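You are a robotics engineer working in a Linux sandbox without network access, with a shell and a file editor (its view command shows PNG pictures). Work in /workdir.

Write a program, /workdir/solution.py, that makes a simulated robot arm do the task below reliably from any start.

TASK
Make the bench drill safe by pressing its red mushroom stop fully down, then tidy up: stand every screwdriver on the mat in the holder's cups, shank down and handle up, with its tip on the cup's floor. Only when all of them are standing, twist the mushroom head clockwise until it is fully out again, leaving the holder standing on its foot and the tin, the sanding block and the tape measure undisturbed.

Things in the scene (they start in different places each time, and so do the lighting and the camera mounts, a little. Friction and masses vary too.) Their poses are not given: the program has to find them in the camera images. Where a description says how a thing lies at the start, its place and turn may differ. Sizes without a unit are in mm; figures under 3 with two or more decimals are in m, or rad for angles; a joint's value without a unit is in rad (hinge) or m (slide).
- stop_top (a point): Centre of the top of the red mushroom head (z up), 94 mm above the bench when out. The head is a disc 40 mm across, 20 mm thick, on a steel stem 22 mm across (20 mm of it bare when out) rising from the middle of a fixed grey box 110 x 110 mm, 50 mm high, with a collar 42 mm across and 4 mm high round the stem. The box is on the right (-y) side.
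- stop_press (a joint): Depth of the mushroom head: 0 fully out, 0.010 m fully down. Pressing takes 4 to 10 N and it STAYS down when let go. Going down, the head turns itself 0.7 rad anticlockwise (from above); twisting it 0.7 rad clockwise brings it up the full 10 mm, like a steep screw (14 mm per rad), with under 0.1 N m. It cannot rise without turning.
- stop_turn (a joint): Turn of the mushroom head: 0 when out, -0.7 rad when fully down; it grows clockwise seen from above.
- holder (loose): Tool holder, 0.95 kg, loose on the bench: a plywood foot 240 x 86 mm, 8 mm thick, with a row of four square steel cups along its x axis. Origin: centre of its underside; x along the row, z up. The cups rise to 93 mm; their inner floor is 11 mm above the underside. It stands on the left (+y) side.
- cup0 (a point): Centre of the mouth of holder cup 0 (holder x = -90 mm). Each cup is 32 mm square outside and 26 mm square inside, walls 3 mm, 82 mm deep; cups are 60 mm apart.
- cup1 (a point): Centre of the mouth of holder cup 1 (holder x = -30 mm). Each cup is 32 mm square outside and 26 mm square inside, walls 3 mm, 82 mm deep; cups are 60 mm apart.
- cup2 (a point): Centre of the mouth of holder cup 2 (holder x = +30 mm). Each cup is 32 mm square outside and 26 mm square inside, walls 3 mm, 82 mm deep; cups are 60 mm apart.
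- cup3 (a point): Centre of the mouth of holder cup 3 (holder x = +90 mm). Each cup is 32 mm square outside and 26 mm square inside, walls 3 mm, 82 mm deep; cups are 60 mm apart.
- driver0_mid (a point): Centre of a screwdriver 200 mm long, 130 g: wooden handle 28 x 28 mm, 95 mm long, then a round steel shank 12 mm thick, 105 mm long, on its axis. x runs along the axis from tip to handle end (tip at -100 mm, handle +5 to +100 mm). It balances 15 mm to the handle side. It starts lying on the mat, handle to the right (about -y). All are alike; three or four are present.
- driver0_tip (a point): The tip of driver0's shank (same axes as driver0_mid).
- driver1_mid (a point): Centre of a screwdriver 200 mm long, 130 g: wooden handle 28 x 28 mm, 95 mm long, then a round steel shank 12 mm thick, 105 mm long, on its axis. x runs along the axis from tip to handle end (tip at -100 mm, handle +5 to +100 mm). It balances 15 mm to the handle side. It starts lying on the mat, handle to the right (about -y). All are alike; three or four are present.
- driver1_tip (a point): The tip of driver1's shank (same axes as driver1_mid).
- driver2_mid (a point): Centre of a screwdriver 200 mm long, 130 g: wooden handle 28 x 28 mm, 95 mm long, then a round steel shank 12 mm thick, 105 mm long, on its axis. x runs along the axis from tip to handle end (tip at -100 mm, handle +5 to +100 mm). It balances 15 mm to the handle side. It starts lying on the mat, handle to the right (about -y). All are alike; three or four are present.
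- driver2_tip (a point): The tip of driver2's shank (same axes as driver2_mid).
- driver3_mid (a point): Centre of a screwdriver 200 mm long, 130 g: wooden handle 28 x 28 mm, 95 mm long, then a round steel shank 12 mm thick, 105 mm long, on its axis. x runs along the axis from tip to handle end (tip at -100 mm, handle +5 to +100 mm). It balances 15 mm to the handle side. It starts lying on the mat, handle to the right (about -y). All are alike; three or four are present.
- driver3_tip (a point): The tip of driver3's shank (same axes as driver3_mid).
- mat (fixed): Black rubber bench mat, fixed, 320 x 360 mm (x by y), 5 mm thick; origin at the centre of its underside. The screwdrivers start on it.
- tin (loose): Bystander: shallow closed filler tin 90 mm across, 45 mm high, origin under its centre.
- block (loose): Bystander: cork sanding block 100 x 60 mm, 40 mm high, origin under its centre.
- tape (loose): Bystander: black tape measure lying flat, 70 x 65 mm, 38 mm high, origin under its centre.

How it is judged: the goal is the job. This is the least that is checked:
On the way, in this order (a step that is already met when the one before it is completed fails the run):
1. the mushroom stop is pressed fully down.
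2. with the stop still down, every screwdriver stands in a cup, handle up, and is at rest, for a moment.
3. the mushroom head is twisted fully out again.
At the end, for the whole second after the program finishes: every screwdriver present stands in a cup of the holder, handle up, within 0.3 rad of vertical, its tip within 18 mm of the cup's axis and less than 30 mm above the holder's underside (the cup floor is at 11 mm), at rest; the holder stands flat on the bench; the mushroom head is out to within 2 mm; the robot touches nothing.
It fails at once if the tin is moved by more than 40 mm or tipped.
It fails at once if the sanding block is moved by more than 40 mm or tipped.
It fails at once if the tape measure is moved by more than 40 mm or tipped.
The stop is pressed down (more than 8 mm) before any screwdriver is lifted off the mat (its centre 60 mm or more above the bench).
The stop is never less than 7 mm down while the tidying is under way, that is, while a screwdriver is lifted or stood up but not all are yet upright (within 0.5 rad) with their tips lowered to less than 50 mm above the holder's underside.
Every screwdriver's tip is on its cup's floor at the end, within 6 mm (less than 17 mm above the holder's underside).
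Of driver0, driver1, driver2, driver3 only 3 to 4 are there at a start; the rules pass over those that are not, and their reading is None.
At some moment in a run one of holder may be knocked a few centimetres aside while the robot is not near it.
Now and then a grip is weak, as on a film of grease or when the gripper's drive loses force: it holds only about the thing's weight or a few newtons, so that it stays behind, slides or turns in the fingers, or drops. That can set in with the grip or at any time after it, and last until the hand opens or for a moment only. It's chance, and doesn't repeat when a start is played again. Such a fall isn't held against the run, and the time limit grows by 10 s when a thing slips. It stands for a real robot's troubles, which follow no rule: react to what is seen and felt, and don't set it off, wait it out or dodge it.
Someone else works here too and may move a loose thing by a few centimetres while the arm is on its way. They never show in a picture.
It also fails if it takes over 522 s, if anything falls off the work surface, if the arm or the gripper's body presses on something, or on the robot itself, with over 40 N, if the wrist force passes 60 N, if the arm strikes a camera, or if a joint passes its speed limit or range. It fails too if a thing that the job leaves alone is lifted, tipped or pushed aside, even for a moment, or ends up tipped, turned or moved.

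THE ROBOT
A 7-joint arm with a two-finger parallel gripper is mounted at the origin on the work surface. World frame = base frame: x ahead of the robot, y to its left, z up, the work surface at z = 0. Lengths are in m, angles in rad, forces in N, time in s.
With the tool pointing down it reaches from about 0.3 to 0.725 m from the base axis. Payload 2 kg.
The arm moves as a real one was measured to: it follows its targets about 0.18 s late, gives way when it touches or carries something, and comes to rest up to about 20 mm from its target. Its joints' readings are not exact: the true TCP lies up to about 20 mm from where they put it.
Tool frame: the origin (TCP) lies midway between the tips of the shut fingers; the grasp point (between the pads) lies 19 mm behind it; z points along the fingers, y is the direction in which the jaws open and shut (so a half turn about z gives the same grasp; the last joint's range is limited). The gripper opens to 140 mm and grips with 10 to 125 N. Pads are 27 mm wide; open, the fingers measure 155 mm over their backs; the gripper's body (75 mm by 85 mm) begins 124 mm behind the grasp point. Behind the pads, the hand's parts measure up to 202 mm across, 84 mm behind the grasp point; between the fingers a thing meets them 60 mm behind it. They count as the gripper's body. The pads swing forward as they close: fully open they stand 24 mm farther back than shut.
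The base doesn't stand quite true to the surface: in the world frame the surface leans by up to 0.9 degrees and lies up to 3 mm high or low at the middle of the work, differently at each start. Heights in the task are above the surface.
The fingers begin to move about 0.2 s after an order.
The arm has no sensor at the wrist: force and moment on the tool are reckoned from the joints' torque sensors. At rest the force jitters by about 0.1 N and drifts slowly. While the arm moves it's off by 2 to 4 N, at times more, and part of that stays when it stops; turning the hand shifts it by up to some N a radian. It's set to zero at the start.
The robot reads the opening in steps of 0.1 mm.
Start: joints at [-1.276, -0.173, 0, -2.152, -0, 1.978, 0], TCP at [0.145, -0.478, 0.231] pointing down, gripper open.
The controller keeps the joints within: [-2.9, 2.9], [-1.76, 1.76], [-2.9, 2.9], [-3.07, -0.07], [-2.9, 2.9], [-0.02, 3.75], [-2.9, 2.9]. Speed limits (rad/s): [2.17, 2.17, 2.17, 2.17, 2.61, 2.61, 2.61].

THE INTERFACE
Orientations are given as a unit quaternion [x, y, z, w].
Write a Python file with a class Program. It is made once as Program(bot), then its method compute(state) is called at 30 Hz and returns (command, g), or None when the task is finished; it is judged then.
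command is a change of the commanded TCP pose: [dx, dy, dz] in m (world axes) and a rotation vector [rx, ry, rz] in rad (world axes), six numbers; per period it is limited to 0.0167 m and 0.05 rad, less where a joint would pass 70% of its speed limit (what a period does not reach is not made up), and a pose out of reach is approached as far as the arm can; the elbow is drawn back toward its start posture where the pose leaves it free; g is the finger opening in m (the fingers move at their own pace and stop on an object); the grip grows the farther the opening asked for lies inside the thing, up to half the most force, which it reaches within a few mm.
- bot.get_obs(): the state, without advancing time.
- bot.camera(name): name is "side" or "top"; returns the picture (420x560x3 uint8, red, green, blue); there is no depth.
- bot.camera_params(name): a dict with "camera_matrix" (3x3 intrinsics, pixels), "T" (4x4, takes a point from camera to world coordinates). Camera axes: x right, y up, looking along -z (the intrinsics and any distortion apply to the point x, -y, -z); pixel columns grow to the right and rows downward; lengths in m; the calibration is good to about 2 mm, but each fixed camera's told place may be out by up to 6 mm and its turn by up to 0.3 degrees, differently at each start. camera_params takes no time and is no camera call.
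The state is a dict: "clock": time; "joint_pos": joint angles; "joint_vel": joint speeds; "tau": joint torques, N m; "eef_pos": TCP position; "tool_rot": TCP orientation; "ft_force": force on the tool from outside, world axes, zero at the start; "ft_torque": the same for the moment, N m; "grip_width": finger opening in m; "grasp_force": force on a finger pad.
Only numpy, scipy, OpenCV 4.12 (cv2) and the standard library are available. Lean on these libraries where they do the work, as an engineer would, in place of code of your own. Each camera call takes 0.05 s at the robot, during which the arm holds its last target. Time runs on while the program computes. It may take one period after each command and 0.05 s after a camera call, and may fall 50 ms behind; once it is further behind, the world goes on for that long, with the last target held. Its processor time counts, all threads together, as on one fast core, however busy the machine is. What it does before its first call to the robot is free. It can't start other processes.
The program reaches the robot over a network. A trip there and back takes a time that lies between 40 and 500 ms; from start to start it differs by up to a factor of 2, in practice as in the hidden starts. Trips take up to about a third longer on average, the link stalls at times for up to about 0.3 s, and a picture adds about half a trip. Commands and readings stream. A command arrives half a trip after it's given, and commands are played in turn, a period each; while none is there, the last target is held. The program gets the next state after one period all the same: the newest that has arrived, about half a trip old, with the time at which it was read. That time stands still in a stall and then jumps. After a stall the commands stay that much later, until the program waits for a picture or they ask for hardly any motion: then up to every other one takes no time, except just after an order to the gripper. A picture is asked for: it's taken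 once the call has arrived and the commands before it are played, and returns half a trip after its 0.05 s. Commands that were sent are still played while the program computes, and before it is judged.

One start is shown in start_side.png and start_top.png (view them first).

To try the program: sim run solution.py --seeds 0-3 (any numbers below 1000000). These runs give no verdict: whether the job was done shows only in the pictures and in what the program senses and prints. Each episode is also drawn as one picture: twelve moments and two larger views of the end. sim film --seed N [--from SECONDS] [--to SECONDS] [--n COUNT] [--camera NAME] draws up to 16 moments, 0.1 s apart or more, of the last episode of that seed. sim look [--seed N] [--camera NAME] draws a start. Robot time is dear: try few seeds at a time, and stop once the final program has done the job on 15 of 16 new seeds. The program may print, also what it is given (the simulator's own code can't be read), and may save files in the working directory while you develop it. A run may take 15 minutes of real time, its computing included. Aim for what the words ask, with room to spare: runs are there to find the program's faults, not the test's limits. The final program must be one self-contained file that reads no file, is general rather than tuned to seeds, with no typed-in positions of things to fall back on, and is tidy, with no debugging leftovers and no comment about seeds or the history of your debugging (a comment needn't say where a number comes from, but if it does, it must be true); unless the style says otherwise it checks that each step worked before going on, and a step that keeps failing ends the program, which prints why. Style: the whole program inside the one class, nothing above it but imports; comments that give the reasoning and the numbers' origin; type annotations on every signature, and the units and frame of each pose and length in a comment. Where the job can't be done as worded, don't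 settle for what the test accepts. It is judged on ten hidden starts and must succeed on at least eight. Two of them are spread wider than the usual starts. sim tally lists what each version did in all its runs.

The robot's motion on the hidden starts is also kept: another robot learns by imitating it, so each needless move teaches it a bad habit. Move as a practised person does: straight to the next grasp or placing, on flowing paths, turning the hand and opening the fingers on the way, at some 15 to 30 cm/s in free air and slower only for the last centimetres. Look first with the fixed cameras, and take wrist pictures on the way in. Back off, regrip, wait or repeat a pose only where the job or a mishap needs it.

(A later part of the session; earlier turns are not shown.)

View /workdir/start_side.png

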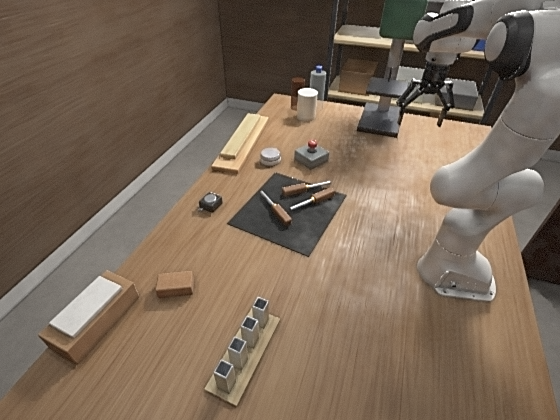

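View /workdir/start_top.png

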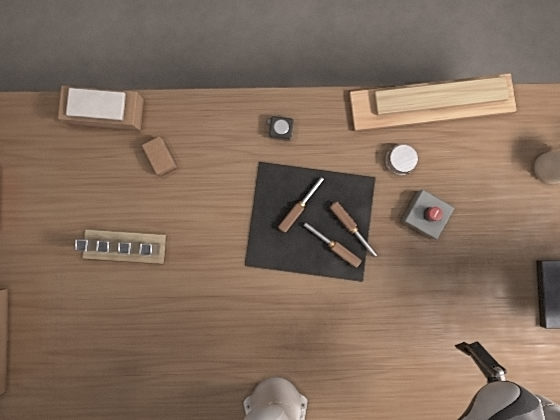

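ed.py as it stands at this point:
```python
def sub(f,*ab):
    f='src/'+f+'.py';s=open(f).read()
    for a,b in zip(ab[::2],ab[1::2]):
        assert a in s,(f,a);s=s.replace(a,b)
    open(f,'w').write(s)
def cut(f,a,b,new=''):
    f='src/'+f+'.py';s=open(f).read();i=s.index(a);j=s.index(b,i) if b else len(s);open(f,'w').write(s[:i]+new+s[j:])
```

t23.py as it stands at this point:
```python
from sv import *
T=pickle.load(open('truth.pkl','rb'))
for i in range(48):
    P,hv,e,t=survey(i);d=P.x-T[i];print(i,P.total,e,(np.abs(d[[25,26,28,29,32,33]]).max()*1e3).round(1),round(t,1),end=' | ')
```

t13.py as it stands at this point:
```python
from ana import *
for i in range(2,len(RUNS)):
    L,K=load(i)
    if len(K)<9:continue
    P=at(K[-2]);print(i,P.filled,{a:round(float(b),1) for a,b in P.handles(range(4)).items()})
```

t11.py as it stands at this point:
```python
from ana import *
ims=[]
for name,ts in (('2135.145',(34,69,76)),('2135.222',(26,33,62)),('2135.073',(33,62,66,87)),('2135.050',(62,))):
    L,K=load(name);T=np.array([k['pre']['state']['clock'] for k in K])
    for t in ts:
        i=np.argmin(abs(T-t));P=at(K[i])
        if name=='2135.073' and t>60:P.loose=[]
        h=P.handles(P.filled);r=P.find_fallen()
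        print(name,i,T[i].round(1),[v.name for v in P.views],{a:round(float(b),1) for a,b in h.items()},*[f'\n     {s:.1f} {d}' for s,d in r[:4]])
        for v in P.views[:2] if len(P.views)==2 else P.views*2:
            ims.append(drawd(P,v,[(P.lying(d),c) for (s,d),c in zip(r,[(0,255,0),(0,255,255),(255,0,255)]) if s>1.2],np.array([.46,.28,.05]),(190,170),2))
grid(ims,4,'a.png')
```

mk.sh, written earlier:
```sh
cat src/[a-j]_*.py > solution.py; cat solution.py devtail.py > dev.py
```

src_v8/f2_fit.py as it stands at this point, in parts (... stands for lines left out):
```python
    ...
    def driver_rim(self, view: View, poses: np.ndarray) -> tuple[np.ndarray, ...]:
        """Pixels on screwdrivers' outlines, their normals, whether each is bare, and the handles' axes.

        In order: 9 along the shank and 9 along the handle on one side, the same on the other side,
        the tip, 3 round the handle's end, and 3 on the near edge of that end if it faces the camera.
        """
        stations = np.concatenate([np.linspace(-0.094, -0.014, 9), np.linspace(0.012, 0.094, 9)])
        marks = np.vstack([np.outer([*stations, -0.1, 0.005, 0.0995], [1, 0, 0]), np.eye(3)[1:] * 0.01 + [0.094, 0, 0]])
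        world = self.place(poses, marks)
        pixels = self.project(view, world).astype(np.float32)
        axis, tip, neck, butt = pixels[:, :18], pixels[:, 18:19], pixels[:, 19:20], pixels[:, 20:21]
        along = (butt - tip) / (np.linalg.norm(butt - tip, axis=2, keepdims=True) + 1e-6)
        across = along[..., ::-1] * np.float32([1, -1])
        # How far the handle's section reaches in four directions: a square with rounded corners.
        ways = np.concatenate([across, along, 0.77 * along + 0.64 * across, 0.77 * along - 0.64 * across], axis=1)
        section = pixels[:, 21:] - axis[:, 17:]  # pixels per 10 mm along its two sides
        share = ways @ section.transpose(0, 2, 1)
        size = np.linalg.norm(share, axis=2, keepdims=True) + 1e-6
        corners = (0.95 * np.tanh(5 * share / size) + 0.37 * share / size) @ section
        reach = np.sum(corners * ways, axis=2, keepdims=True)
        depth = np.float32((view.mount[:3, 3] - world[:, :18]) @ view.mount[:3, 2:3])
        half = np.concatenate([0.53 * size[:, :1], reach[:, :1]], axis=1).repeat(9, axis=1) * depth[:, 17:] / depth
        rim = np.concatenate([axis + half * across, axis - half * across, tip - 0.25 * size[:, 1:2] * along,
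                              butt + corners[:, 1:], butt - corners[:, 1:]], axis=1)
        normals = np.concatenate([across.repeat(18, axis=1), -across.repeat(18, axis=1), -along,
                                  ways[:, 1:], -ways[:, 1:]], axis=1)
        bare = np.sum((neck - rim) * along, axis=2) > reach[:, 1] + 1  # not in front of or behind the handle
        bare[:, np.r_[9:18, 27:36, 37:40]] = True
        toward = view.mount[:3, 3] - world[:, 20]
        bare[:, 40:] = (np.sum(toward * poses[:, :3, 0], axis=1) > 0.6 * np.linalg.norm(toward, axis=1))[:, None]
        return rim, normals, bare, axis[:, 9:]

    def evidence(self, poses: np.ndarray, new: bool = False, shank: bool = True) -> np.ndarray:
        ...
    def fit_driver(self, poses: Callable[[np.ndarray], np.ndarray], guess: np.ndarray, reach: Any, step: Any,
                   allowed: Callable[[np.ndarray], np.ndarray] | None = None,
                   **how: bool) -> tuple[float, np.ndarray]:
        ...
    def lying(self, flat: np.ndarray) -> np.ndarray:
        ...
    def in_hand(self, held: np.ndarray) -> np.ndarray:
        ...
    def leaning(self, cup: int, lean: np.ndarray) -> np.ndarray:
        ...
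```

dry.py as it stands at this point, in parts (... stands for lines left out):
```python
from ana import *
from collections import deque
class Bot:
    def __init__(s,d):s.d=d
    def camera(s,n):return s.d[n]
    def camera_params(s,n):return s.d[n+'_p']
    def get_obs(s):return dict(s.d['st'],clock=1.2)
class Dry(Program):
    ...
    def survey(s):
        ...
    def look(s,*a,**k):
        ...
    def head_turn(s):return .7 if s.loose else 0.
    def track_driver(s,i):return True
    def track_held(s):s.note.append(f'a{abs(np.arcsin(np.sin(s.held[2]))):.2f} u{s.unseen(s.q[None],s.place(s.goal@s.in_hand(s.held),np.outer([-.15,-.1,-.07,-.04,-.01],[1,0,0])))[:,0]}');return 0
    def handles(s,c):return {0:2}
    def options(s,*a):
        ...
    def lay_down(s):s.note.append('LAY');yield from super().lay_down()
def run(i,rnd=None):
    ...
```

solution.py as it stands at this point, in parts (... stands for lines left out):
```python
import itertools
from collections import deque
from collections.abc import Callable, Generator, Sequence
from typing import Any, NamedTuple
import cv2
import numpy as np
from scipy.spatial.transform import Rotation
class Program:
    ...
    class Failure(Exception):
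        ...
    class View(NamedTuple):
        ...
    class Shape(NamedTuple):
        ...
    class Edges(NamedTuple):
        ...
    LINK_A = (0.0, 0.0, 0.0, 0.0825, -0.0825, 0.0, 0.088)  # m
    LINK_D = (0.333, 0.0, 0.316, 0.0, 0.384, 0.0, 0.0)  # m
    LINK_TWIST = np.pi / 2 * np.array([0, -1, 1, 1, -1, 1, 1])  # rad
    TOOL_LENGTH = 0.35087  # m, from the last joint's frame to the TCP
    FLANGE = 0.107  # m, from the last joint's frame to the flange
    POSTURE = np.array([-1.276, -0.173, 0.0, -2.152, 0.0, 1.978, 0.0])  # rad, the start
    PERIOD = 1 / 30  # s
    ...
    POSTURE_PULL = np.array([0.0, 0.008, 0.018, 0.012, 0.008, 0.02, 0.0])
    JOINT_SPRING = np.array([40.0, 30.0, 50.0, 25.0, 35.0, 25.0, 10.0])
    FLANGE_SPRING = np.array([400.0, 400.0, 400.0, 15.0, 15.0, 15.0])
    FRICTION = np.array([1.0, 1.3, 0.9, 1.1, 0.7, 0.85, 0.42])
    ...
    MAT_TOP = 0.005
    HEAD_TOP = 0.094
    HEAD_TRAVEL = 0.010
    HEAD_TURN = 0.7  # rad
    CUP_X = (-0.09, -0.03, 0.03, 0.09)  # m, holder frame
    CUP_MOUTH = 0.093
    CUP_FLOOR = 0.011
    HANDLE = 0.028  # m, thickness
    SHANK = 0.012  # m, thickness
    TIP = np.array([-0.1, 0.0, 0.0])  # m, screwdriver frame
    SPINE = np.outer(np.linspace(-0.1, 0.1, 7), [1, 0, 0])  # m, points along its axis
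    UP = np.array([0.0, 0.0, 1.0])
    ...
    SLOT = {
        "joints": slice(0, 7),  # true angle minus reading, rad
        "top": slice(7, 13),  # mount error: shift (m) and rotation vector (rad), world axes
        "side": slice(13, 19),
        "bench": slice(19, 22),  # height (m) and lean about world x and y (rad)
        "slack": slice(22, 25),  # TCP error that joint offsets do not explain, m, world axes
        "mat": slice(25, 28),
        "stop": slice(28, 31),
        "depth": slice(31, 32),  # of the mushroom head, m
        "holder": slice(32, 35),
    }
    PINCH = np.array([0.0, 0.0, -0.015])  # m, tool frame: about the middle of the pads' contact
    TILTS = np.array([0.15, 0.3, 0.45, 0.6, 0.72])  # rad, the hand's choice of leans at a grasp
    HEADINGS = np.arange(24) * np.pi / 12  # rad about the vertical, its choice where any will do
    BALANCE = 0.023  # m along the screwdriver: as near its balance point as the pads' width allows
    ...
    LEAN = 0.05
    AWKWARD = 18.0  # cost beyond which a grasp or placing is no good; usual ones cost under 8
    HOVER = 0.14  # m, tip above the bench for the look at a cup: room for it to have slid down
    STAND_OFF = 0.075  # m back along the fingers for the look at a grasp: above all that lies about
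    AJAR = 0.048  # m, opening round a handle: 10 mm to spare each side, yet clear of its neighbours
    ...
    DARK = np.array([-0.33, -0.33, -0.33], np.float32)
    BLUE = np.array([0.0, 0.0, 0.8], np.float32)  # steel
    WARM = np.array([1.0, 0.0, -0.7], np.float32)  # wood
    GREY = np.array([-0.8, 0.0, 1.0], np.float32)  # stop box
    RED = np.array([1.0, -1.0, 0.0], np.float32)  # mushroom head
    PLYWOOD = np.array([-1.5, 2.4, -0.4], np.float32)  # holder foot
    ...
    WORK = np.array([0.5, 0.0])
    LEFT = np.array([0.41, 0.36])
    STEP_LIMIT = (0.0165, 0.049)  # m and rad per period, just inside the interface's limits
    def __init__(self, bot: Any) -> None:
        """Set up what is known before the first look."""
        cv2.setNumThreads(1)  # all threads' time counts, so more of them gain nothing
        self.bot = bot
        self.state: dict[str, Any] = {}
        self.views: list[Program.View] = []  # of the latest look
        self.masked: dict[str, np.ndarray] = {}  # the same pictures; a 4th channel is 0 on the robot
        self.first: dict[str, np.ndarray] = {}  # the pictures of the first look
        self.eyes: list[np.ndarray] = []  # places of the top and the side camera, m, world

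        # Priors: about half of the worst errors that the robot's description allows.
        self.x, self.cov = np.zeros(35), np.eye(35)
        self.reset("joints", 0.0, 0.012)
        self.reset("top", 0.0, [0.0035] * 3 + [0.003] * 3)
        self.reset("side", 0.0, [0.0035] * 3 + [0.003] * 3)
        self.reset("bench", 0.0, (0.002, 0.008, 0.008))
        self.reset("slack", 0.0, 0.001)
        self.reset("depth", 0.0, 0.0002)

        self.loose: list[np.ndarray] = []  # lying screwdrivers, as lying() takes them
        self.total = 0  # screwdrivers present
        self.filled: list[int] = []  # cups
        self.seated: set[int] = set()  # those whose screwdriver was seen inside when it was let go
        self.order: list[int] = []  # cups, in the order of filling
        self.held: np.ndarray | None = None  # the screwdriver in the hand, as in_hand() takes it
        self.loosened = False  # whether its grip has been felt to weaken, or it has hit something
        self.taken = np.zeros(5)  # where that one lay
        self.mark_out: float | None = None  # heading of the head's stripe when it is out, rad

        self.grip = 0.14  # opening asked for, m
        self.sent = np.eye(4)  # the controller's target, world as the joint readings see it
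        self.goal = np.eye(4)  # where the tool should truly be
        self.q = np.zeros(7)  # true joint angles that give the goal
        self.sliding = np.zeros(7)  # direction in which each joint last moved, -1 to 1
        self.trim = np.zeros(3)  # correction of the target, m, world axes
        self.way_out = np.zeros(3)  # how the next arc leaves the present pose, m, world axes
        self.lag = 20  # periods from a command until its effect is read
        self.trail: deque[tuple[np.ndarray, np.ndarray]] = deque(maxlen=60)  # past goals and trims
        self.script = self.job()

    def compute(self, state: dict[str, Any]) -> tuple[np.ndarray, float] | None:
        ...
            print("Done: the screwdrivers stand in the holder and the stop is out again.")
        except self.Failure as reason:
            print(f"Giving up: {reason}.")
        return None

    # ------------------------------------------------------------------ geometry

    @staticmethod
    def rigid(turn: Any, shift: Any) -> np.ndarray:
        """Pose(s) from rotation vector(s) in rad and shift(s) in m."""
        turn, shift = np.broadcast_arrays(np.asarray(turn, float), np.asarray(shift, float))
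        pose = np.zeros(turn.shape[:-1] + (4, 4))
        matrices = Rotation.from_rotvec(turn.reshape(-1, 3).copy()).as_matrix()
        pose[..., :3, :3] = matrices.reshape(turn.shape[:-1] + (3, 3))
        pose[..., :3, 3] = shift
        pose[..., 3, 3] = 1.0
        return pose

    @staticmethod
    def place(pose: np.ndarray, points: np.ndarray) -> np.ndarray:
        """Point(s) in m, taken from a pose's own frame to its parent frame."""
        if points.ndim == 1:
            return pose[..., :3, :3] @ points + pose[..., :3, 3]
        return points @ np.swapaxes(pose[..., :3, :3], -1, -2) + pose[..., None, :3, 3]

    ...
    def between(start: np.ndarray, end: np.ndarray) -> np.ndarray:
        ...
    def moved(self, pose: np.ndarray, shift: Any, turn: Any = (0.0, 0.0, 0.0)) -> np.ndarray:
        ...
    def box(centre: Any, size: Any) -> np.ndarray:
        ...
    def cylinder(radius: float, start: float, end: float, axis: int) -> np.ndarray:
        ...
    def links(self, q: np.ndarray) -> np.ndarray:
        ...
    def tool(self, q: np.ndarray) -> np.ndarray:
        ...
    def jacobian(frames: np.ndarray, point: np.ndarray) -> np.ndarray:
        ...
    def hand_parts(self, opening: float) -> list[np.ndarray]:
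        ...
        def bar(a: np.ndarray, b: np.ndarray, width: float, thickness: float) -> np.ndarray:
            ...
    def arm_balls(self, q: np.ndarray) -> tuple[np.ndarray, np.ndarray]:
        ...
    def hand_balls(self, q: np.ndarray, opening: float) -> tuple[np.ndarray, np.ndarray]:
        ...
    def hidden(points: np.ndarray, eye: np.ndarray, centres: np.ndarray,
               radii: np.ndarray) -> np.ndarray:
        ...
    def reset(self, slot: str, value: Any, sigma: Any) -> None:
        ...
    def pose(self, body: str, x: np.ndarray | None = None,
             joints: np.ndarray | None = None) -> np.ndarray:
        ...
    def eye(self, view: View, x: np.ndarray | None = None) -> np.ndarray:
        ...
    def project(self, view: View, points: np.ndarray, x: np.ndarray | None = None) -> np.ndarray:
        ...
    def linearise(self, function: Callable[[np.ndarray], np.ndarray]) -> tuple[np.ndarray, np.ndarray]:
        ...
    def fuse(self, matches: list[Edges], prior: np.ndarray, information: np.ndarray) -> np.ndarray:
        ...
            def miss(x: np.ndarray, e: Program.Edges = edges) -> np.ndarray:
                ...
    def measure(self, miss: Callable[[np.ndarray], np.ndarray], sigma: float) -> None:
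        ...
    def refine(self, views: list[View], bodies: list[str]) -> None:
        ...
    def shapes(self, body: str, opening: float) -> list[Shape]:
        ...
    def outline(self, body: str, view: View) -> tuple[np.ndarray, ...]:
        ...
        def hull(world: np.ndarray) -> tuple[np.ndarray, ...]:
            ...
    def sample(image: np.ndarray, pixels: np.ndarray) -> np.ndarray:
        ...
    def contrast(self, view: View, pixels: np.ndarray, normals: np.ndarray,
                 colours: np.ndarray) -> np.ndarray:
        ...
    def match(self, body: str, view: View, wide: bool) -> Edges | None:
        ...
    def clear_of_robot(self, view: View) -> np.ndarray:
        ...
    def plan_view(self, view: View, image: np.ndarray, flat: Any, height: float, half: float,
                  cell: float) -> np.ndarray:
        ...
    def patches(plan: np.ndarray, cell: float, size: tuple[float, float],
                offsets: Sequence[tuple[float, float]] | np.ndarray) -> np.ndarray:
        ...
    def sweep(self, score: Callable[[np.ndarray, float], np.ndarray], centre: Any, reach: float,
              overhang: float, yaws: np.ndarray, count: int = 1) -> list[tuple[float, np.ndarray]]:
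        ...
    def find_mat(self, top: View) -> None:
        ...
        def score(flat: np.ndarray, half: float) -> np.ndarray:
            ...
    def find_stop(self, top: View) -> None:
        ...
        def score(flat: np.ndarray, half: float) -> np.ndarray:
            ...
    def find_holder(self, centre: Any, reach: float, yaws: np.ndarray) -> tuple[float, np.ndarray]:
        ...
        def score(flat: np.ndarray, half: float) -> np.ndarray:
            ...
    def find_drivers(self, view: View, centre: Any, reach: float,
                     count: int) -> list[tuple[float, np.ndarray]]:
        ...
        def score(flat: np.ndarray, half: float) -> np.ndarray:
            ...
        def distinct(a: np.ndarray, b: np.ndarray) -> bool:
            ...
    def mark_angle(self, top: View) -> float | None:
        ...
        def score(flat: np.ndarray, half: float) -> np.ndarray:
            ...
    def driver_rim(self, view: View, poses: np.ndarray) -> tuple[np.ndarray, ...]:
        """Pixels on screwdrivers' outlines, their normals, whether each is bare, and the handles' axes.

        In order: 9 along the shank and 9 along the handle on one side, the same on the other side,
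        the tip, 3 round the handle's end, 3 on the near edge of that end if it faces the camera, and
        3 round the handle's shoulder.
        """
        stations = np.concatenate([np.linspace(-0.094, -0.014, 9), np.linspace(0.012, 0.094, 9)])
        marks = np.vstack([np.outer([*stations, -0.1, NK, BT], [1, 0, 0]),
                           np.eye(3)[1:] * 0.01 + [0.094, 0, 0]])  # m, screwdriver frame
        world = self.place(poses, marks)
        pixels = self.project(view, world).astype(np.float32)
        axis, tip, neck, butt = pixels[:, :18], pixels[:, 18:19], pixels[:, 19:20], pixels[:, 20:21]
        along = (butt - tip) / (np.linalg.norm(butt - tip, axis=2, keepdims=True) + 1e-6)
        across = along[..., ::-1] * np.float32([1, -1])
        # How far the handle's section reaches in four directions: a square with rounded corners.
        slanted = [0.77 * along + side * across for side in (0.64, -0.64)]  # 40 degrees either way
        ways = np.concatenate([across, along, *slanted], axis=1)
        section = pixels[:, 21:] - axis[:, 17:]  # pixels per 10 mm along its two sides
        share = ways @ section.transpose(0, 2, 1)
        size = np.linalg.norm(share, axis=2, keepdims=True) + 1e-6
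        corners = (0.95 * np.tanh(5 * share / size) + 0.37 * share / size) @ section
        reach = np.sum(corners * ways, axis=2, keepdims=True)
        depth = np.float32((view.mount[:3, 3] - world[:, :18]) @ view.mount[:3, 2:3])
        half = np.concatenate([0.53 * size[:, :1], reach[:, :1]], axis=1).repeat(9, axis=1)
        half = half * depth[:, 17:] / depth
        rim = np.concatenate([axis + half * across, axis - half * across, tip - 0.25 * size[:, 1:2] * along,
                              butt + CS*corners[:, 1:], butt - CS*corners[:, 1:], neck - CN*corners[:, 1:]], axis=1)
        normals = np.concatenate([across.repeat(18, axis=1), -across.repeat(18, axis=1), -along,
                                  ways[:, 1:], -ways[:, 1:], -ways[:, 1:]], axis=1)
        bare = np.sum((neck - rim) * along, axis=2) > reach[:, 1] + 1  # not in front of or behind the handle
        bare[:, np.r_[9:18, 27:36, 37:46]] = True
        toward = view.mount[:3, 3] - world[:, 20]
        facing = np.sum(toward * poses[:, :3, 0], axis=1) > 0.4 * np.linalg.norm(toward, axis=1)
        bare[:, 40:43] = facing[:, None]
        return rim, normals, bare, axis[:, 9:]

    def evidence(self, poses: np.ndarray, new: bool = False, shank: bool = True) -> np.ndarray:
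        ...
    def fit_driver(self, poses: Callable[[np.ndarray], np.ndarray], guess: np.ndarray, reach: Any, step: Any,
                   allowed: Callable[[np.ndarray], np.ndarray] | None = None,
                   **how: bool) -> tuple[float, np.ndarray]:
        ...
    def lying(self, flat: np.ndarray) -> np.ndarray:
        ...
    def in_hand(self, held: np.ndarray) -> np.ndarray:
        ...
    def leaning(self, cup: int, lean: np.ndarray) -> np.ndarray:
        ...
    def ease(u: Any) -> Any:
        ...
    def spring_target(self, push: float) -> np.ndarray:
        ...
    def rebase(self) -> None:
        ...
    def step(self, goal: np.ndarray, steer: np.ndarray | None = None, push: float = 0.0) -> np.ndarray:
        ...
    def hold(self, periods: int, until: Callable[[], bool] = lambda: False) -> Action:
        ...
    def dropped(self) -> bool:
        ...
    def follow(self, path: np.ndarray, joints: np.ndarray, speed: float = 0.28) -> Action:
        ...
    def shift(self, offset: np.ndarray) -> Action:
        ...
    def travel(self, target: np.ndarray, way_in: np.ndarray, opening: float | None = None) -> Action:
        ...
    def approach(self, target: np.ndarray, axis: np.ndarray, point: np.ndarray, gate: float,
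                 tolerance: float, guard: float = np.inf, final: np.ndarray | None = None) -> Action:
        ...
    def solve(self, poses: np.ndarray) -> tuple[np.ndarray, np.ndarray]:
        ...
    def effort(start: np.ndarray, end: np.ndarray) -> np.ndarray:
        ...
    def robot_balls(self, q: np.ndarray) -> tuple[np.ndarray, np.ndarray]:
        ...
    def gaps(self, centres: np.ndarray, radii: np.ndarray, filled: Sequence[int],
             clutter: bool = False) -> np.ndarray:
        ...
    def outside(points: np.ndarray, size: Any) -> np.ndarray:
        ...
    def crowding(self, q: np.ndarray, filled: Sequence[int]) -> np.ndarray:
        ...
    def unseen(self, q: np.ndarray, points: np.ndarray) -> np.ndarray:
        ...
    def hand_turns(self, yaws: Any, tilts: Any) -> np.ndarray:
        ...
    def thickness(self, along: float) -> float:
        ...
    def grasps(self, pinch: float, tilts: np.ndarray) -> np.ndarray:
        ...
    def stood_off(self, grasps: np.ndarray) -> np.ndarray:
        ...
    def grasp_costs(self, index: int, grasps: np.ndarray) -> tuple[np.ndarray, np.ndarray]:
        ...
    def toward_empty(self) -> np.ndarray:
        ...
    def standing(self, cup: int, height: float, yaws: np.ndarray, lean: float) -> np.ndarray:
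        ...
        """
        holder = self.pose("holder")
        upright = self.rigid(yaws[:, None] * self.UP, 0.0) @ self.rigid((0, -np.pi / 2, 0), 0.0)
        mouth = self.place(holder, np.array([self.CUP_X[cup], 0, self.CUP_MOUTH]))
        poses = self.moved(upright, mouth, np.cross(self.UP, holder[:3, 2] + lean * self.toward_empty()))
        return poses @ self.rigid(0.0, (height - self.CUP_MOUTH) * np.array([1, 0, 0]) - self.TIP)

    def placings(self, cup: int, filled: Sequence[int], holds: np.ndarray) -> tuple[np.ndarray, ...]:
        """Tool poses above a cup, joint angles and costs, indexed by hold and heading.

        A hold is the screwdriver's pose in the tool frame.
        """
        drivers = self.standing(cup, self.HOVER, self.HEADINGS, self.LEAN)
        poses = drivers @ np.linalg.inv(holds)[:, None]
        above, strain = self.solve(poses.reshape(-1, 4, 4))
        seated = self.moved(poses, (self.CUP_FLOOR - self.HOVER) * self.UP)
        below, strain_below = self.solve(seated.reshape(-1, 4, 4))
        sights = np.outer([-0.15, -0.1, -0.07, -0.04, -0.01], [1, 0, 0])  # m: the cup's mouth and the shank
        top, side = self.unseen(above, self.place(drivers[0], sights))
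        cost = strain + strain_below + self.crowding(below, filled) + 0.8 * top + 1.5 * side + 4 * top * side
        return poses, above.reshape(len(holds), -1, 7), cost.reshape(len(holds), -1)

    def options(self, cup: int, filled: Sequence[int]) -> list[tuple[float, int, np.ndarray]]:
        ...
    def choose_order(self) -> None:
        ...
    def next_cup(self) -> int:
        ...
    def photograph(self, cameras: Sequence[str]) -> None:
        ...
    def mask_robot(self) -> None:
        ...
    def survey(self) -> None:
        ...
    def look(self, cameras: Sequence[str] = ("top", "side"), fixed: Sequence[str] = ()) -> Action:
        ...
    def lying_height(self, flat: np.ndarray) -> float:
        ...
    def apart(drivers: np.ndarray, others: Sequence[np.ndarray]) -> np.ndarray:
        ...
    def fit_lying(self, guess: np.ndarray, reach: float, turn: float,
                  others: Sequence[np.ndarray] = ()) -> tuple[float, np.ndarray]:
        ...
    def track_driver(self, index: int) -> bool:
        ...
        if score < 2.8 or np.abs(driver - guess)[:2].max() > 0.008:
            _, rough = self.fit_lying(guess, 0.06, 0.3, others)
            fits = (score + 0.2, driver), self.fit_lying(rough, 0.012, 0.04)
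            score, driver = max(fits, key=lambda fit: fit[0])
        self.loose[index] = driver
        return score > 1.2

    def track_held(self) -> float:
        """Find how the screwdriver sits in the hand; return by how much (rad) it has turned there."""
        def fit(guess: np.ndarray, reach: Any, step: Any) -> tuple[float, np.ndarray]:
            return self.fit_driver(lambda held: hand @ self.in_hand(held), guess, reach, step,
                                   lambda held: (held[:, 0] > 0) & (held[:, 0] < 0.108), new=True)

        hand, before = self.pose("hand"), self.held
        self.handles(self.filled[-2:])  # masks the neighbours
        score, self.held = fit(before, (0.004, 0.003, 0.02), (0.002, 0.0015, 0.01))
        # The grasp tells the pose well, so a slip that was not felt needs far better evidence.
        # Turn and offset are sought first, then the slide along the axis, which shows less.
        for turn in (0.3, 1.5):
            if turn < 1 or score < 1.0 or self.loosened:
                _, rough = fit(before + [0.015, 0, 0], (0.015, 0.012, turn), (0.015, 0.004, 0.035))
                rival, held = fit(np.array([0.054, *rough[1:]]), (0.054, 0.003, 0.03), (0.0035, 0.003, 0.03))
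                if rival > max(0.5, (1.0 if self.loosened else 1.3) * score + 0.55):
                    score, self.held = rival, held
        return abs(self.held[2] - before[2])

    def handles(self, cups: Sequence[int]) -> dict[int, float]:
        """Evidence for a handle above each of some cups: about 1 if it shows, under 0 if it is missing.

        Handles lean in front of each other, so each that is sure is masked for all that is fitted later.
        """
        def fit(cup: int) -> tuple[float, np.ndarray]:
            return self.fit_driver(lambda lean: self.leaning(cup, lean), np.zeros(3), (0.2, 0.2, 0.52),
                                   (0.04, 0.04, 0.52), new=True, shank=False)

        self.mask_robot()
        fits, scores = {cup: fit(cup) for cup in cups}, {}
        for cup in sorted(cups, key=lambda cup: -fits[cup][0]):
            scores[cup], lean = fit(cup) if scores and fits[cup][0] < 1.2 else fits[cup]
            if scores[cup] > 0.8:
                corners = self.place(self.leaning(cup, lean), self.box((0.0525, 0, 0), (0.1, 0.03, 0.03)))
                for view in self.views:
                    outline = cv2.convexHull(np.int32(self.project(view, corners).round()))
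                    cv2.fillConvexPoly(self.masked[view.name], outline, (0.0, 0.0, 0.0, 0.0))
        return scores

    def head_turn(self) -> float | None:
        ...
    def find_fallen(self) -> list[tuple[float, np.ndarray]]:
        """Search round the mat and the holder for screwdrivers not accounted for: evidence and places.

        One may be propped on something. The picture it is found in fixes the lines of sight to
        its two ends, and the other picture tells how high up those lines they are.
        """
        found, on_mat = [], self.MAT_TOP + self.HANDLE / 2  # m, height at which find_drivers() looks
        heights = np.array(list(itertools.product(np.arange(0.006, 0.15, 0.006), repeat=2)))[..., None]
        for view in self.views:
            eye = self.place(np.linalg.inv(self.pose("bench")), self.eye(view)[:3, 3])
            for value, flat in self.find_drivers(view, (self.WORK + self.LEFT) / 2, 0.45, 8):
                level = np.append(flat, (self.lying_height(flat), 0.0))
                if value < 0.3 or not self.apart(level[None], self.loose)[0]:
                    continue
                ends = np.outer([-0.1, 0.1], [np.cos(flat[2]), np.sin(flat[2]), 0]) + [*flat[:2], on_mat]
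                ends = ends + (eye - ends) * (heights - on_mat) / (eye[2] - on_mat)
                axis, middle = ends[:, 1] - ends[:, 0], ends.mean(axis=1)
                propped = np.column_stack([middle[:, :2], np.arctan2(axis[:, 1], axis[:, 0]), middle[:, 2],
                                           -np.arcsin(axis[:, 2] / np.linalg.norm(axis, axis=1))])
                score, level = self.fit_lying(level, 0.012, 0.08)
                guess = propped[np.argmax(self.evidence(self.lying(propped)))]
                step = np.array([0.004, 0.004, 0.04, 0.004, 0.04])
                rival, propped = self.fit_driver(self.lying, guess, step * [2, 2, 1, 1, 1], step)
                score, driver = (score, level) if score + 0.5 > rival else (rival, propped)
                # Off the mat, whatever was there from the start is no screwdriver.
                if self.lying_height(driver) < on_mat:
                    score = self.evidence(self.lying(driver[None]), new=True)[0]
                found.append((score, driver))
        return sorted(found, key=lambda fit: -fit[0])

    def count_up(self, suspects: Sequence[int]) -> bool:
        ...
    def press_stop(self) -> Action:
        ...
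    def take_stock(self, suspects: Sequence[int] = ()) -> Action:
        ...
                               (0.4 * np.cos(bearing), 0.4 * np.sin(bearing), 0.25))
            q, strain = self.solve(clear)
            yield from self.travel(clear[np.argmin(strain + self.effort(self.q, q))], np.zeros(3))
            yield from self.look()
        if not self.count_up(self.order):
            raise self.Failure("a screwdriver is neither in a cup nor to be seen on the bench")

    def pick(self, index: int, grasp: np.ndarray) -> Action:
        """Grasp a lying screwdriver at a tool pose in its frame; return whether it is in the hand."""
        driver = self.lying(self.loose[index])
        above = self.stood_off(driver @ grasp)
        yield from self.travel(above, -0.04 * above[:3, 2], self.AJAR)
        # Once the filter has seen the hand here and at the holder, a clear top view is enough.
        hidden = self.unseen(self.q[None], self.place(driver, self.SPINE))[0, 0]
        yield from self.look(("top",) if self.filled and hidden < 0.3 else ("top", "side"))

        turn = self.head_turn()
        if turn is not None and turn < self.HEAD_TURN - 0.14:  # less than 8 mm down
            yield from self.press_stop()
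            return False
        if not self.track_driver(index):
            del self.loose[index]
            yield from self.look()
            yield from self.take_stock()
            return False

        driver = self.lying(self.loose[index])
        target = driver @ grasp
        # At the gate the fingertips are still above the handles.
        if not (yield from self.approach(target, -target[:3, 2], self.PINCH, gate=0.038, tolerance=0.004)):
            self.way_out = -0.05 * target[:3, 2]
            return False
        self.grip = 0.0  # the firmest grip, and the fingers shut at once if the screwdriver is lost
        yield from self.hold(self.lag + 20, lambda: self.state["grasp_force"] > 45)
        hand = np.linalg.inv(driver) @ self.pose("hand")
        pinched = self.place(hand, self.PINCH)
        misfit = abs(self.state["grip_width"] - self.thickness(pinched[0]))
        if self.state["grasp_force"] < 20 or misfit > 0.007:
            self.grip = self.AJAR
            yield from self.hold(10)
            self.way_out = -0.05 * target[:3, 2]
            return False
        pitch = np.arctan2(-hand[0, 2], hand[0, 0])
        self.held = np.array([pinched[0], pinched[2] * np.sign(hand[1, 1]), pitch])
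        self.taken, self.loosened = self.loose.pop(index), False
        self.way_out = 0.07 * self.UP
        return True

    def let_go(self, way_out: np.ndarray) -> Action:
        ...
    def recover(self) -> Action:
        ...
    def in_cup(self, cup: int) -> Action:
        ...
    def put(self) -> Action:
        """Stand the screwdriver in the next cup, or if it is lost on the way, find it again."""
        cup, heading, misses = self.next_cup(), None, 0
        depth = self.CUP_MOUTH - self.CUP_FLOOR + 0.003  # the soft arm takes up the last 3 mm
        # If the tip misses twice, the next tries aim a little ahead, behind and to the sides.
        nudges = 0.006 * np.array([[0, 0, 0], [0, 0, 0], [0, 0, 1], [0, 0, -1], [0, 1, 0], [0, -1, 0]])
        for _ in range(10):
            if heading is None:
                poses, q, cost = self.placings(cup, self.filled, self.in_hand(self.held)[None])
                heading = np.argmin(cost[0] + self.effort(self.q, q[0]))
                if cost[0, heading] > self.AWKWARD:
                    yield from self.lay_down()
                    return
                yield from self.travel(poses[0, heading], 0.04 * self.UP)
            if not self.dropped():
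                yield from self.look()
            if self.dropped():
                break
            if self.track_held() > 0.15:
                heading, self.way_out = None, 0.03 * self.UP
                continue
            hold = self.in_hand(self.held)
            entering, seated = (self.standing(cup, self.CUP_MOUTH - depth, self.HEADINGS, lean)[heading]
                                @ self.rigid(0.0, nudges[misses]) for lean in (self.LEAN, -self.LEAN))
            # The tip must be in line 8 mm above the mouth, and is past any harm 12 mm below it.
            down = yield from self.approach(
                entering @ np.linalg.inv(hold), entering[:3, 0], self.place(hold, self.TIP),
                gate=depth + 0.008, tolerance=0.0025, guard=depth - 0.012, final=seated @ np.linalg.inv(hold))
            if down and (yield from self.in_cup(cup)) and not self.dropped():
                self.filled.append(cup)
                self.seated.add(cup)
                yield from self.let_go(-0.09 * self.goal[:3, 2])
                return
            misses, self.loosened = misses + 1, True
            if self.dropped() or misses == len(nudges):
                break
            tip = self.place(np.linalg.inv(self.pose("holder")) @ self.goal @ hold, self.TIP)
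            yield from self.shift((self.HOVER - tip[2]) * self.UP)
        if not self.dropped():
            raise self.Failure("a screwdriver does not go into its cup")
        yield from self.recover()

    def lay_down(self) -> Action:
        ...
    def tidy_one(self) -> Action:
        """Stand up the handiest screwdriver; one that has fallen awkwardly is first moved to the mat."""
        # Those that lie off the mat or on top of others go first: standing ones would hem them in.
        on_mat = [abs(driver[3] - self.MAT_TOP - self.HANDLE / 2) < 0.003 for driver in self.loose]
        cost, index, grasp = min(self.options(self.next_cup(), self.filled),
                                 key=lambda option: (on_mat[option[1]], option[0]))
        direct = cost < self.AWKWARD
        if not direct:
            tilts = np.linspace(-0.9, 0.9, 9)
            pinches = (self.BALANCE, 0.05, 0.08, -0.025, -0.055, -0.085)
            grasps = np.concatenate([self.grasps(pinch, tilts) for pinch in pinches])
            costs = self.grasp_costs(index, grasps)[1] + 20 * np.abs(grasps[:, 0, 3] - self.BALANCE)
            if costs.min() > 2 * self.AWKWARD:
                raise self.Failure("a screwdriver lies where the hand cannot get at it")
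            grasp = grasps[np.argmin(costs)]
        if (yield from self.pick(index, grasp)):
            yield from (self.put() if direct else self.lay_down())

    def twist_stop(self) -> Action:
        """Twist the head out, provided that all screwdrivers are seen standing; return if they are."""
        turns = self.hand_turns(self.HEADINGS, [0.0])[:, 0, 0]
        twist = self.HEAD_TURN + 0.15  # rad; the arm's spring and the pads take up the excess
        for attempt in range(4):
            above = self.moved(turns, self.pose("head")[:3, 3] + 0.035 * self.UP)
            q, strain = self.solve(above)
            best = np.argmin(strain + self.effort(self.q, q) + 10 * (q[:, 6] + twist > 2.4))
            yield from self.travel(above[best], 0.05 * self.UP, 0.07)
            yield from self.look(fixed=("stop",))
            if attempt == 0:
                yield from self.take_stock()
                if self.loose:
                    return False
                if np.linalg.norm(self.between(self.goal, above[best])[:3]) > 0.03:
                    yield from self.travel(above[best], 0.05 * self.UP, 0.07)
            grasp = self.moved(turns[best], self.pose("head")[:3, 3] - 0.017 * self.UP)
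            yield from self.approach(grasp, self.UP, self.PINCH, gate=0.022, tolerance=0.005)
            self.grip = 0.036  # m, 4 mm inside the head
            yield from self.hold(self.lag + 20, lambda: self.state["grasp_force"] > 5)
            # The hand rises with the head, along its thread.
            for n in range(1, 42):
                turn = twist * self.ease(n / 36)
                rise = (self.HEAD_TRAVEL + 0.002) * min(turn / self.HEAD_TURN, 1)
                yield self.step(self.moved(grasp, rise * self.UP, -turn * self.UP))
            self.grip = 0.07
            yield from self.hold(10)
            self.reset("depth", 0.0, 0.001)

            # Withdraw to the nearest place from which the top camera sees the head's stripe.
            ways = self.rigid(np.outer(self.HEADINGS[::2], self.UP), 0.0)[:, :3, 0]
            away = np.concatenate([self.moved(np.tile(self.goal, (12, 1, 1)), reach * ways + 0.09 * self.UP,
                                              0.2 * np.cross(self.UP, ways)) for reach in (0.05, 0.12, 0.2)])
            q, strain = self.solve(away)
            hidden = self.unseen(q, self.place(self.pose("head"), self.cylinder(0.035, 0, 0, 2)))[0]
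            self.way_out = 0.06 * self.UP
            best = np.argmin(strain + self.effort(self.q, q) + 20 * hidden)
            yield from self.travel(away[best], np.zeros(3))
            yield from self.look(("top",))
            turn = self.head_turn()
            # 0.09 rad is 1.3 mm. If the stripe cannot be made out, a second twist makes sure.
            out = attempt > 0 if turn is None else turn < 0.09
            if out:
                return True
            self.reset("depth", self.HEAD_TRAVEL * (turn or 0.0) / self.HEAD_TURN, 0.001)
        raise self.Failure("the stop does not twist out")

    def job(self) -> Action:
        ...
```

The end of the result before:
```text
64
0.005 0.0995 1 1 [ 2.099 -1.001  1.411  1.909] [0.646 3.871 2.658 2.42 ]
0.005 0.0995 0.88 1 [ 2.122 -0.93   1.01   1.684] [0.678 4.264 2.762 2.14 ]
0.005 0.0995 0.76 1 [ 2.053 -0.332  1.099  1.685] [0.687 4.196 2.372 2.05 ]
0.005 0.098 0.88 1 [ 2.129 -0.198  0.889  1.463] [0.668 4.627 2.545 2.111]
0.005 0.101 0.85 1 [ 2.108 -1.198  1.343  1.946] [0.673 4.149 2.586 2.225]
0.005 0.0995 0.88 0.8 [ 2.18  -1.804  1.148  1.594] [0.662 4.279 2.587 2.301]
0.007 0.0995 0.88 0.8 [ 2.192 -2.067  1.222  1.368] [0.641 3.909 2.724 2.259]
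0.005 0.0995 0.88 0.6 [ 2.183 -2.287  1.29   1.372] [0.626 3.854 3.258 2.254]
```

```bash
cd /workdir && export OMP_NUM_THREADS=1 OPENBLAS_NUM_THREADS=1; cat > tidy3.py <<'E'
from ed import *
sub('f2_fit','-0.1, 0.005, 0.0995]','-0.1, 0.005, 0.098]',
'''        rim = np.concatenate([axis + half * across, axis - half * across, tip - 0.25 * size[:, 1:2] * along,
                              butt + corners[:, 1:], butt - corners[:, 1:], neck - corners[:, 1:]], axis=1)
''','''        ends = 0.86 * corners[:, 1:]  # the handle's ends are bevelled
        rim = np.concatenate([axis + half * across, axis - half * across, tip - 0.25 * size[:, 1:2] * along,
                              butt + ends, butt - ends, neck - ends], axis=1)
''')
sub('b_init','''        self.taken = np.zeros(5)  # where that one lay
''','''        self.taken = np.zeros(5)  # where that one lay
        self.fumbles = 0  # grasps that have failed in a row
''','whether its grip has been felt to weaken, or it has hit something','whether it may have shifted in the fingers')
cut('i_look','    def track_held(','    def handles(','''    def track_held(self) -> float:
        """Find how the screwdriver sits in the hand; return how far (m) a slip has swung its tip."""
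        def fit(guess: np.ndarray, reach: Any, step: Any) -> tuple[float, np.ndarray]:
            return self.fit_driver(lambda held: hand @ self.in_hand(held), guess, reach, step,
                                   lambda held: (held[:, 0] > 0) & (held[:, 0] < 0.108), new=True)

        hand, before, swing = self.pose("hand"), self.held, 0.0
        self.handles(self.filled[-2:])  # masks the neighbours
        score, self.held = fit(before, (0.004, 0.003, 0.02), (0.002, 0.0015, 0.01))
        # The grasp tells the pose well and the fingers hide much of the handle, so a slip that was
        # not felt needs far better evidence. Turn and offset are sought first, then the slide along
        # the axis, which shows less.
        margin = 0.4 if self.loosened else 1.0
        for turn in (0.3, 1.5):
            if turn < 1 or score < 1.0 or self.loosened:
                _, rough = fit(before + [0.015, 0, 0], (0.015, 0.012, turn), (0.015, 0.004, 0.035))
                rival, held = fit(np.array([0.054, *rough[1:]]), (0.054, 0.003, 0.03), (0.0035, 0.003, 0.03))
                if rival > max(0.5, score + margin):
                    score, self.held, self.loosened = rival, held, True
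                    swing = self.place(np.linalg.inv(self.in_hand(before)) @ self.in_hand(held), self.TIP)[2]
        return abs(swing)

''')
sub('i_look','''    @staticmethod
    def apart(''','''    def on_mat(self, driver: np.ndarray) -> bool:
        """Whether a lying screwdriver lies flat on the mat."""
        return abs(driver[3] - self.MAT_TOP - self.HANDLE / 2) < 0.003

    @staticmethod
    def apart(''',
'''        found, on_mat = [], self.MAT_TOP + self.HANDLE / 2  # m, height at which find_drivers() looks''','''        found, plane = [], self.MAT_TOP + self.HANDLE / 2  # m, height at which find_drivers() looks''',
'[*flat[:2], on_mat]','[*flat[:2], plane]','(heights - on_mat) / (eye[2] - on_mat)','(heights - plane) / (eye[2] - plane)','(driver) < on_mat','(driver) < plane')
sub('h_plan','''    def placings(self, cup: int, filled: Sequence[int], holds: np.ndarray) -> tuple[np.ndarray, ...]:
''','''    def end_on(self, poses: np.ndarray) -> np.ndarray:
        """How badly (0 to 1) the side camera would see a screwdriver swing between the pads."""
        sight = self.eyes[1][:2] - poses[..., :2, 3]
        return 1 - np.abs(np.sum(sight * poses[..., :2, 1], axis=-1)) / np.linalg.norm(sight, axis=-1)

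    def placings(self, cup: int, filled: Sequence[int], holds: np.ndarray) -> tuple[np.ndarray, ...]:
''','''        return poses, above.reshape(len(holds), -1, 7), cost.reshape(len(holds), -1)
''','''        return poses, above.reshape(len(holds), -1, 7), cost.reshape(len(holds), -1) + 0.6 * self.end_on(poses)
'''.replace("        return poses, above.reshape(len(holds), -1, 7), cost.reshape(len(holds), -1) + 0.6 * self.end_on(poses)","        cost = cost.reshape(len(holds), -1) + 0.6 * self.end_on(poses)\n        return poses, above.reshape(len(holds), -1, 7), cost"))
sub('j_task',
'''                heading = np.argmin(cost[0] + self.effort(self.q, q[0]))
''','''                view = 4 * self.loosened * self.end_on(poses[0])  # after a slip, a good view matters most
                heading = np.argmin(cost[0] + self.effort(self.q, q[0]) + view)
''',
'''            if self.track_held() > 0.15:
''','''            # After a slip that is large, or badly seen, the hand turns to suit and looks again.
            if self.track_held() > (0.006 if self.end_on(self.goal) > 0.5 else 0.018):
''',
'''        yield from self.look(("top",) if self.filled and hidden < 0.3 else ("top", "side"))
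''','''        plain = self.filled and hidden < 0.3 and self.on_mat(self.loose[index])
        yield from self.look(("top",) if plain else ("top", "side"))
''',
'''            del self.loose[index]
            yield from self.look()
            yield from self.take_stock()
            return False
''','''            yield from self.seek_afresh(index)
            return False
''',
'''        if not (yield from self.approach(target, -target[:3, 2], self.PINCH, gate=0.038, tolerance=0.004)):
            self.way_out = -0.05 * target[:3, 2]
            return False
''','''        if not (yield from self.approach(target, -target[:3, 2], self.PINCH, gate=0.038, tolerance=0.004)):
            yield from self.back_off(index)
            return False
''',
'''        if self.state["grasp_force"] < 20 or misfit > 0.007:
''','''        # A handle that is wedged somewhere may lie on its edge, and then measures up to 40 mm.
        if self.state["grasp_force"] < 20 or misfit > (0.007 if self.on_mat(self.loose[index]) else 0.013):
''',
'''            yield from self.hold(10)
            self.way_out = -0.05 * target[:3, 2]
''','''            yield from self.hold(10)
            yield from self.back_off(index)
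''',
'self.taken, self.loosened = self.loose.pop(index), False','self.taken, self.loosened, self.fumbles = self.loose.pop(index), False, 0',
'''    def pick(self''','''    def seek_afresh(self, index: int) -> Action:
        """Forget where a lying screwdriver was, and search for it."""
        del self.loose[index]
        yield from self.look()
        yield from self.take_stock()

    def back_off(self, index: int) -> Action:
        """Leave a failed grasp of a lying screwdriver; after every second one, doubt where it lies."""
        self.fumbles += 1
        back = -self.goal[:3, 2]
        if self.fumbles % 2:
            self.way_out = 0.05 * back
        else:
            yield from self.shift(self.STAND_OFF * back)
            yield from self.seek_afresh(index)

    def pick(self''',
'''        on_mat = [abs(driver[3] - self.MAT_TOP - self.HANDLE / 2) < 0.003 for driver in self.loose]
''','','(on_mat[option[1]], option[0])','(self.on_mat(self.loose[option[1]]), option[0])')
E
python3 tidy3.py; sh mk.sh; python3 -m pyflakes solution.py; awk 'length>110{print FILENAME":"FNR": "$0}' src/*.py; sed -i 's/    def track_held(s):/    def take_stock(s,*a):\n        yield from s.hold(1)\n    def track_held(s):/' dry.py; python3 dry.py | grep -v Done| cut -c1-220; python3 t23.py; python3 t13.py; python3 t11.py | cut -c1-100 | grep -A2 ^2
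```

```text
0 4 T=67 len=6.85 zmax=0.29 qd=1.20 q4[-2.63,-1.19] q5 1.37 q6 2.36 q7 2.34 q7len 14.9 cpu 1.1 [1.29 0.16 0.16 0.06] 0.0008 4 4 3 a0.60 u[0. 0.] 3 a0.60 u[0. 0.] 5 a0.15 u[0. 0.] 5 a0.15 u[0. 0.]
1 3 T=50 len=4.29 zmax=0.27 qd=1.17 q4[-2.34,-1.15] q5 0.83 q6 2.53 q7 2.43 q7len 11.2 cpu 1.0 [1.12 0.09 0.08 0.03] 0.0008 4 4 3 a0.60 u[0. 0.] 4 a0.15 u[0. 0.] 4 a0.45 u[0. 0.]
2 4 T=67 len=6.43 zmax=0.28 qd=1.17 q4[-2.58,-1.69] q5 1.30 q6 2.40 q7 2.39 q7len 15.5 cpu 1.0 [1.13 0.1  0.1  0.06] 0.0008 3 4 3 a0.60 u[0.4 0. ] 3 a0.60 u[0. 0.] 4 a0.60 u[0. 0.] 3 a0.45 u[0. 0.]
3 4 T=67 len=6.59 zmax=0.29 qd=1.12 q4[-2.63,-1.18] q5 1.54 q6 2.39 q7 2.36 q7len 14.0 cpu 1.5 [1.77 0.13 0.11 0.06] 0.0009 3 3 3 a0.72 u[0.2 0. ] 4 a0.60 u[0. 0.] 5 a0.72 u[0. 0.] 5 a0.60 u[0. 0.]
4 3 T=50 len=4.79 zmax=0.27 qd=1.09 q4[-2.62,-1.58] q5 1.35 q6 2.46 q7 2.37 q7len 7.7 cpu 1.1 [1.28 0.09 0.09 0.04] 0.0008 5 4 3 a0.72 u[0. 0.] 3 a0.45 u[0.2 0. ] 3 a0.72 u[0. 0.]
5 4 T=65 len=6.39 zmax=0.27 qd=1.04 q4[-2.57,-1.36] q5 1.36 q6 2.56 q7 2.32 q7len 13.8 cpu 1.1 [1.24 0.12 0.11 0.06] 0.0008 4 3 3 a0.72 u[0.2 0. ] 3 a0.72 u[0. 0.] 4 a0.15 u[0. 0.] 5 a0.15 u[0. 0.]
6 3 T=50 len=5.02 zmax=0.27 qd=1.09 q4[-2.24,-1.19] q5 1.26 q6 2.51 q7 1.64 q7len 7.3 cpu 1.0 [1.16 0.09 0.08 0.03] 0.0008 4 4 4 a0.30 u[0. 0.] 3 a0.15 u[0. 0.] 4 a0.15 u[0. 0.]
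7 3 T=53 len=5.54 zmax=0.26 qd=1.20 q4[-2.80,-0.90] q5 1.35 q6 2.84 q7 1.58 q7len 9.0 cpu 1.0 [1.16 0.09 0.08 0.03] 0.0008 4 4 4 a0.15 u[0. 0.] 6 a0.15 u[0. 0.] 6 a0.15 u[0. 0.]
8 4 T=65 len=6.18 zmax=0.27 qd=1.40 q4[-2.71,-1.37] q5 1.33 q6 2.40 q7 2.32 q7len 15.5 cpu 1.1 [1.23 0.1  0.1  0.05] 0.0008 5 4 3 a0.72 u[0.  0.2] 3 a0.60 u[0.2 0. ] 4 a0.72 u[0. 0.] 6 a0.15 u[0. 0.]
9 4 T=67 len=6.63 zmax=0.26 qd=1.05 q4[-2.63,-1.57] q5 1.44 q6 2.36 q7 2.38 q7len 14.9 cpu 1.0 [1.25 0.1  0.1  0.06] 0.0008 3 4 3 a0.60 u[0. 0.] 4 a0.72 u[0. 0.] 4 a0.60 u[0. 0.] 4 a0.45 u[0. 0.]
10 4 T=66 len=6.33 zmax=0.28 qd=1.18 q4[-2.70,-1.55] q5 1.26 q6 2.31 q7 2.25 q7len 15.2 cpu 1.2 [1.35 0.15 0.13 0.06] 0.0009 4 3 3 a0.60 u[0.2 0. ] 3 a0.72 u[0. 0.] 3 a0.72 u[0. 0.] 4 a0.72 u[0. 0.]
11 4 T=69 len=7.36 zmax=0.35 qd=1.44 q4[-2.80,-1.15] q5 1.34 q6 2.45 q7 2.42 q7len 17.8 cpu 1.5 [1.84 0.17 0.16 0.06] 0.0010 4 4 3 a0.72 u[0. 0.] 4 a0.45 u[0. 0.] 4 a0.72 u[0. 0.] 5 a0.60 u[0. 0.]
0 4  0.3 1.3 | 1 3  2.1 1.2 | 2 4  0.3 1.2 | 3 4  0.9 1.1 | 4 3  1.0 1.2 | 5 4  2.0 1.1 | 6 3  1.0 1.1 | 7 3  1.2 1.1 | 8 4  1.3 1.1 | 9 4  1.9 1.3 | 10 4  1.7 1.3 | 11 4  0.6 1.1 | 12 3  1.0 1.1 | 13 3  3.3 1.2 | 14 3  1.6 1.1 | 15 4  1.3 1.1 | 16 4  1.4 1.1 | 17 4  2.1 1.1 | 18 4  1.4 1.2 | 19 4  3.2 1.4 | 20 3  0.6 1.2 | 21 3  14.5 1.6 | 22 4  1.1 1.7 | 23 4  0.5 1.5 | 24 3  1.2 1.3 | 25 4  1.4 1.3 | 26 4  0.6 1.0 | 27 3  1.0 1.0 | 28 4  1.1 1.1 | 29 3  1.5 1.0 | 30 4  0.7 1.0 | 31 3  3.0 1.0 | 32 3  0.7 1.0 | 33 3  1.1 1.0 | 34 3  0.7 1.0 | 35 3  0.9 1.0 | 36 3  1.2 1.0 | 37 3  0.8 1.0 | 38 3  1.3 1.0 | 39 3  0.8 1.0 | 40 3  2.8 1.0 | 41 3  1.6 1.0 | 42 3  1.4 1.0 | 43 4  1.9 1.1 | 44 4  2.7 1.1 | 45 3  0.8 1.0 | 46 4  1.2 1.3 | 47 4  0.4 1.1 | 2 [0, 1, 2] {1: 3.4, 3: 1.4, 2: 1.2, 0: -1.3}
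3 [0, 1, 2] {0: 3.0, 2: 2.9, 1: 2.4, 3: -2.7}
4 [3, 2, 1, 0] {0: 3.4, 2: 3.0, 1: 2.6, 3: 2.5}
5 [0, 1, 2, 3] {0: 3.1, 1: 3.0, 2: 1.8, 3: 1.0}
6 [3, 2, 1, 0] {3: 3.1, 2: 3.0, 0: 1.8, 1: 1.7}
7 [3, 2, 1, 0] {2: 2.0, 1: 1.7, 0: 1.5, 3: 1.0}
8 [0, 1, 2, 3] {2: 3.1, 0: 2.9, 3: 1.7, 1: 1.5}
9 [3, 2, 1] {3: 2.8, 1: 2.8, 2: 2.4, 0: -1.9}
10 [3, 2, 1] {1: 3.4, 2: 2.8, 3: 2.3, 0: -0.8}
15 [0, 1, 2] {0: 3.4, 1: 3.3, 2: 2.7, 3: -2.0}
16 [3, 2, 1, 0] {2: 3.3, 0: 3.2, 3: 2.5, 1: 0.6}
17 [3, 2, 1] {3: 2.8, 2: 2.8, 0: 0.4, 1: 0.6}
18 [3, 2] {2: 1.7, 3: 1.5, 0: 0.5, 1: 0.4}
19 [3, 2, 1, 0] {1: 3.1, 2: 3.0, 0: 2.8, 3: 2.5}
20 [3, 2, 1, 0] {0: 3.6, 1: 3.1, 3: 2.7, 2: 2.6}
21 [0] {0: 1.3, 1: -0.5, 2: -3.1, 3: -3.2}
22 [3, 1, 2] {3: 2.2, 2: 2.1, 1: 2.0, 0: -1.0}
23 [3, 2, 1] {2: 3.7, 3: 2.4, 1: 1.2, 0: 0.3}
24 [3, 2, 1] {1: 1.6, 3: 1.6, 2: 1.4, 0: 0.8}
25 [3, 2, 1, 0] {2: 3.1, 0: 3.0, 1: 2.9, 3: 2.1}
26 [3, 2, 1] {1: 2.6, 3: 1.8, 2: 1.5, 0: -0.0}
2135.145 7 34.2 ['top', 'side'] {3: 2.1} 
     -1.1 [0.465 0.309 4.717 0.014 0.   ] 
     -1.3 [ 0.221  0.006 -1.592  0.129 -0.2  ] 
--
2135.145 14 69.5 ['top', 'side'] {2: 2.5, 3: 1.5} 
     0.1 [ 0.354  0.32   1.858  0.074 -0.701] 
     -0.8 [ 0.221  0.015 -1.609  0.134  0.088] 
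--
2135.145 15 75.6 ['top', 'side'] {3: 2.8, 2: 2.8, 1: 0.6} 
     3.6 [ 0.417  0.29   2.974  0.095 -0.382] 
     2.1 [0.367 0.349 4.62  0.014 0.   ] 
--
2135.222 4 26.1 ['top', 'side'] {} 
     -0.5 [0.527 0.349 0.57  0.014 0.   ] 
     -0.5 [0.505 0.34  3.525 0.014 0.   ] 
--
2135.222 5 33.7 ['top', 'side'] {} 
     2.7 [0.561 0.368 0.397 0.014 0.   ] 
     -0.6 [0.531 0.36  0.532 0.014 0.   ] 
--
2135.222 10 62.1 ['top', 'side'] {3: 2.5} 
     5.1 [0.574 0.223 5.468 0.014 0.   ] 
     3.9 [ 0.57   0.394  0.381  0.025 -0.055] 
--
2135.073 6 32.4 ['top', 'side'] {3: -0.5} 
     1.9 [0.392 0.393 1.44  0.014 0.   ] 
     1.8 [0.386 0.332 1.35  0.014 0.   ] 
--
2135.073 12 61.6 ['top', 'side'] {2: 3.5, 3: 2.7, 1: 1.3} 
     5.7 [0.448 0.29  1.747 0.014 0.   ] 
     5.7 [0.448 0.29  1.747 0.014 0.   ] 
--
2135.073 13 65.4 ['top'] {3: 1.9, 2: 1.8, 1: -0.1} 
     -0.0 [0.317 0.348 4.552 0.014 0.   ]
2135.073 18 87.7 ['top', 'side'] {2: 3.3, 0: 3.2, 3: 2.5, 1: 0.6} 
     4.4 [0.378 0.165 1.035 0.014 0.   ] 
     1.1 [ 0.348  0.347 -1.84   0.08  -0.856] 
--
2135.050 10 62.7 ['top', 'side'] {1: 3.1, 0: 3.0} 
     5.3 [0.522 0.298 5.28  0.014 0.   ] 
     0.3 [0.392 0.465 1.353 0.098 0.347]
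```

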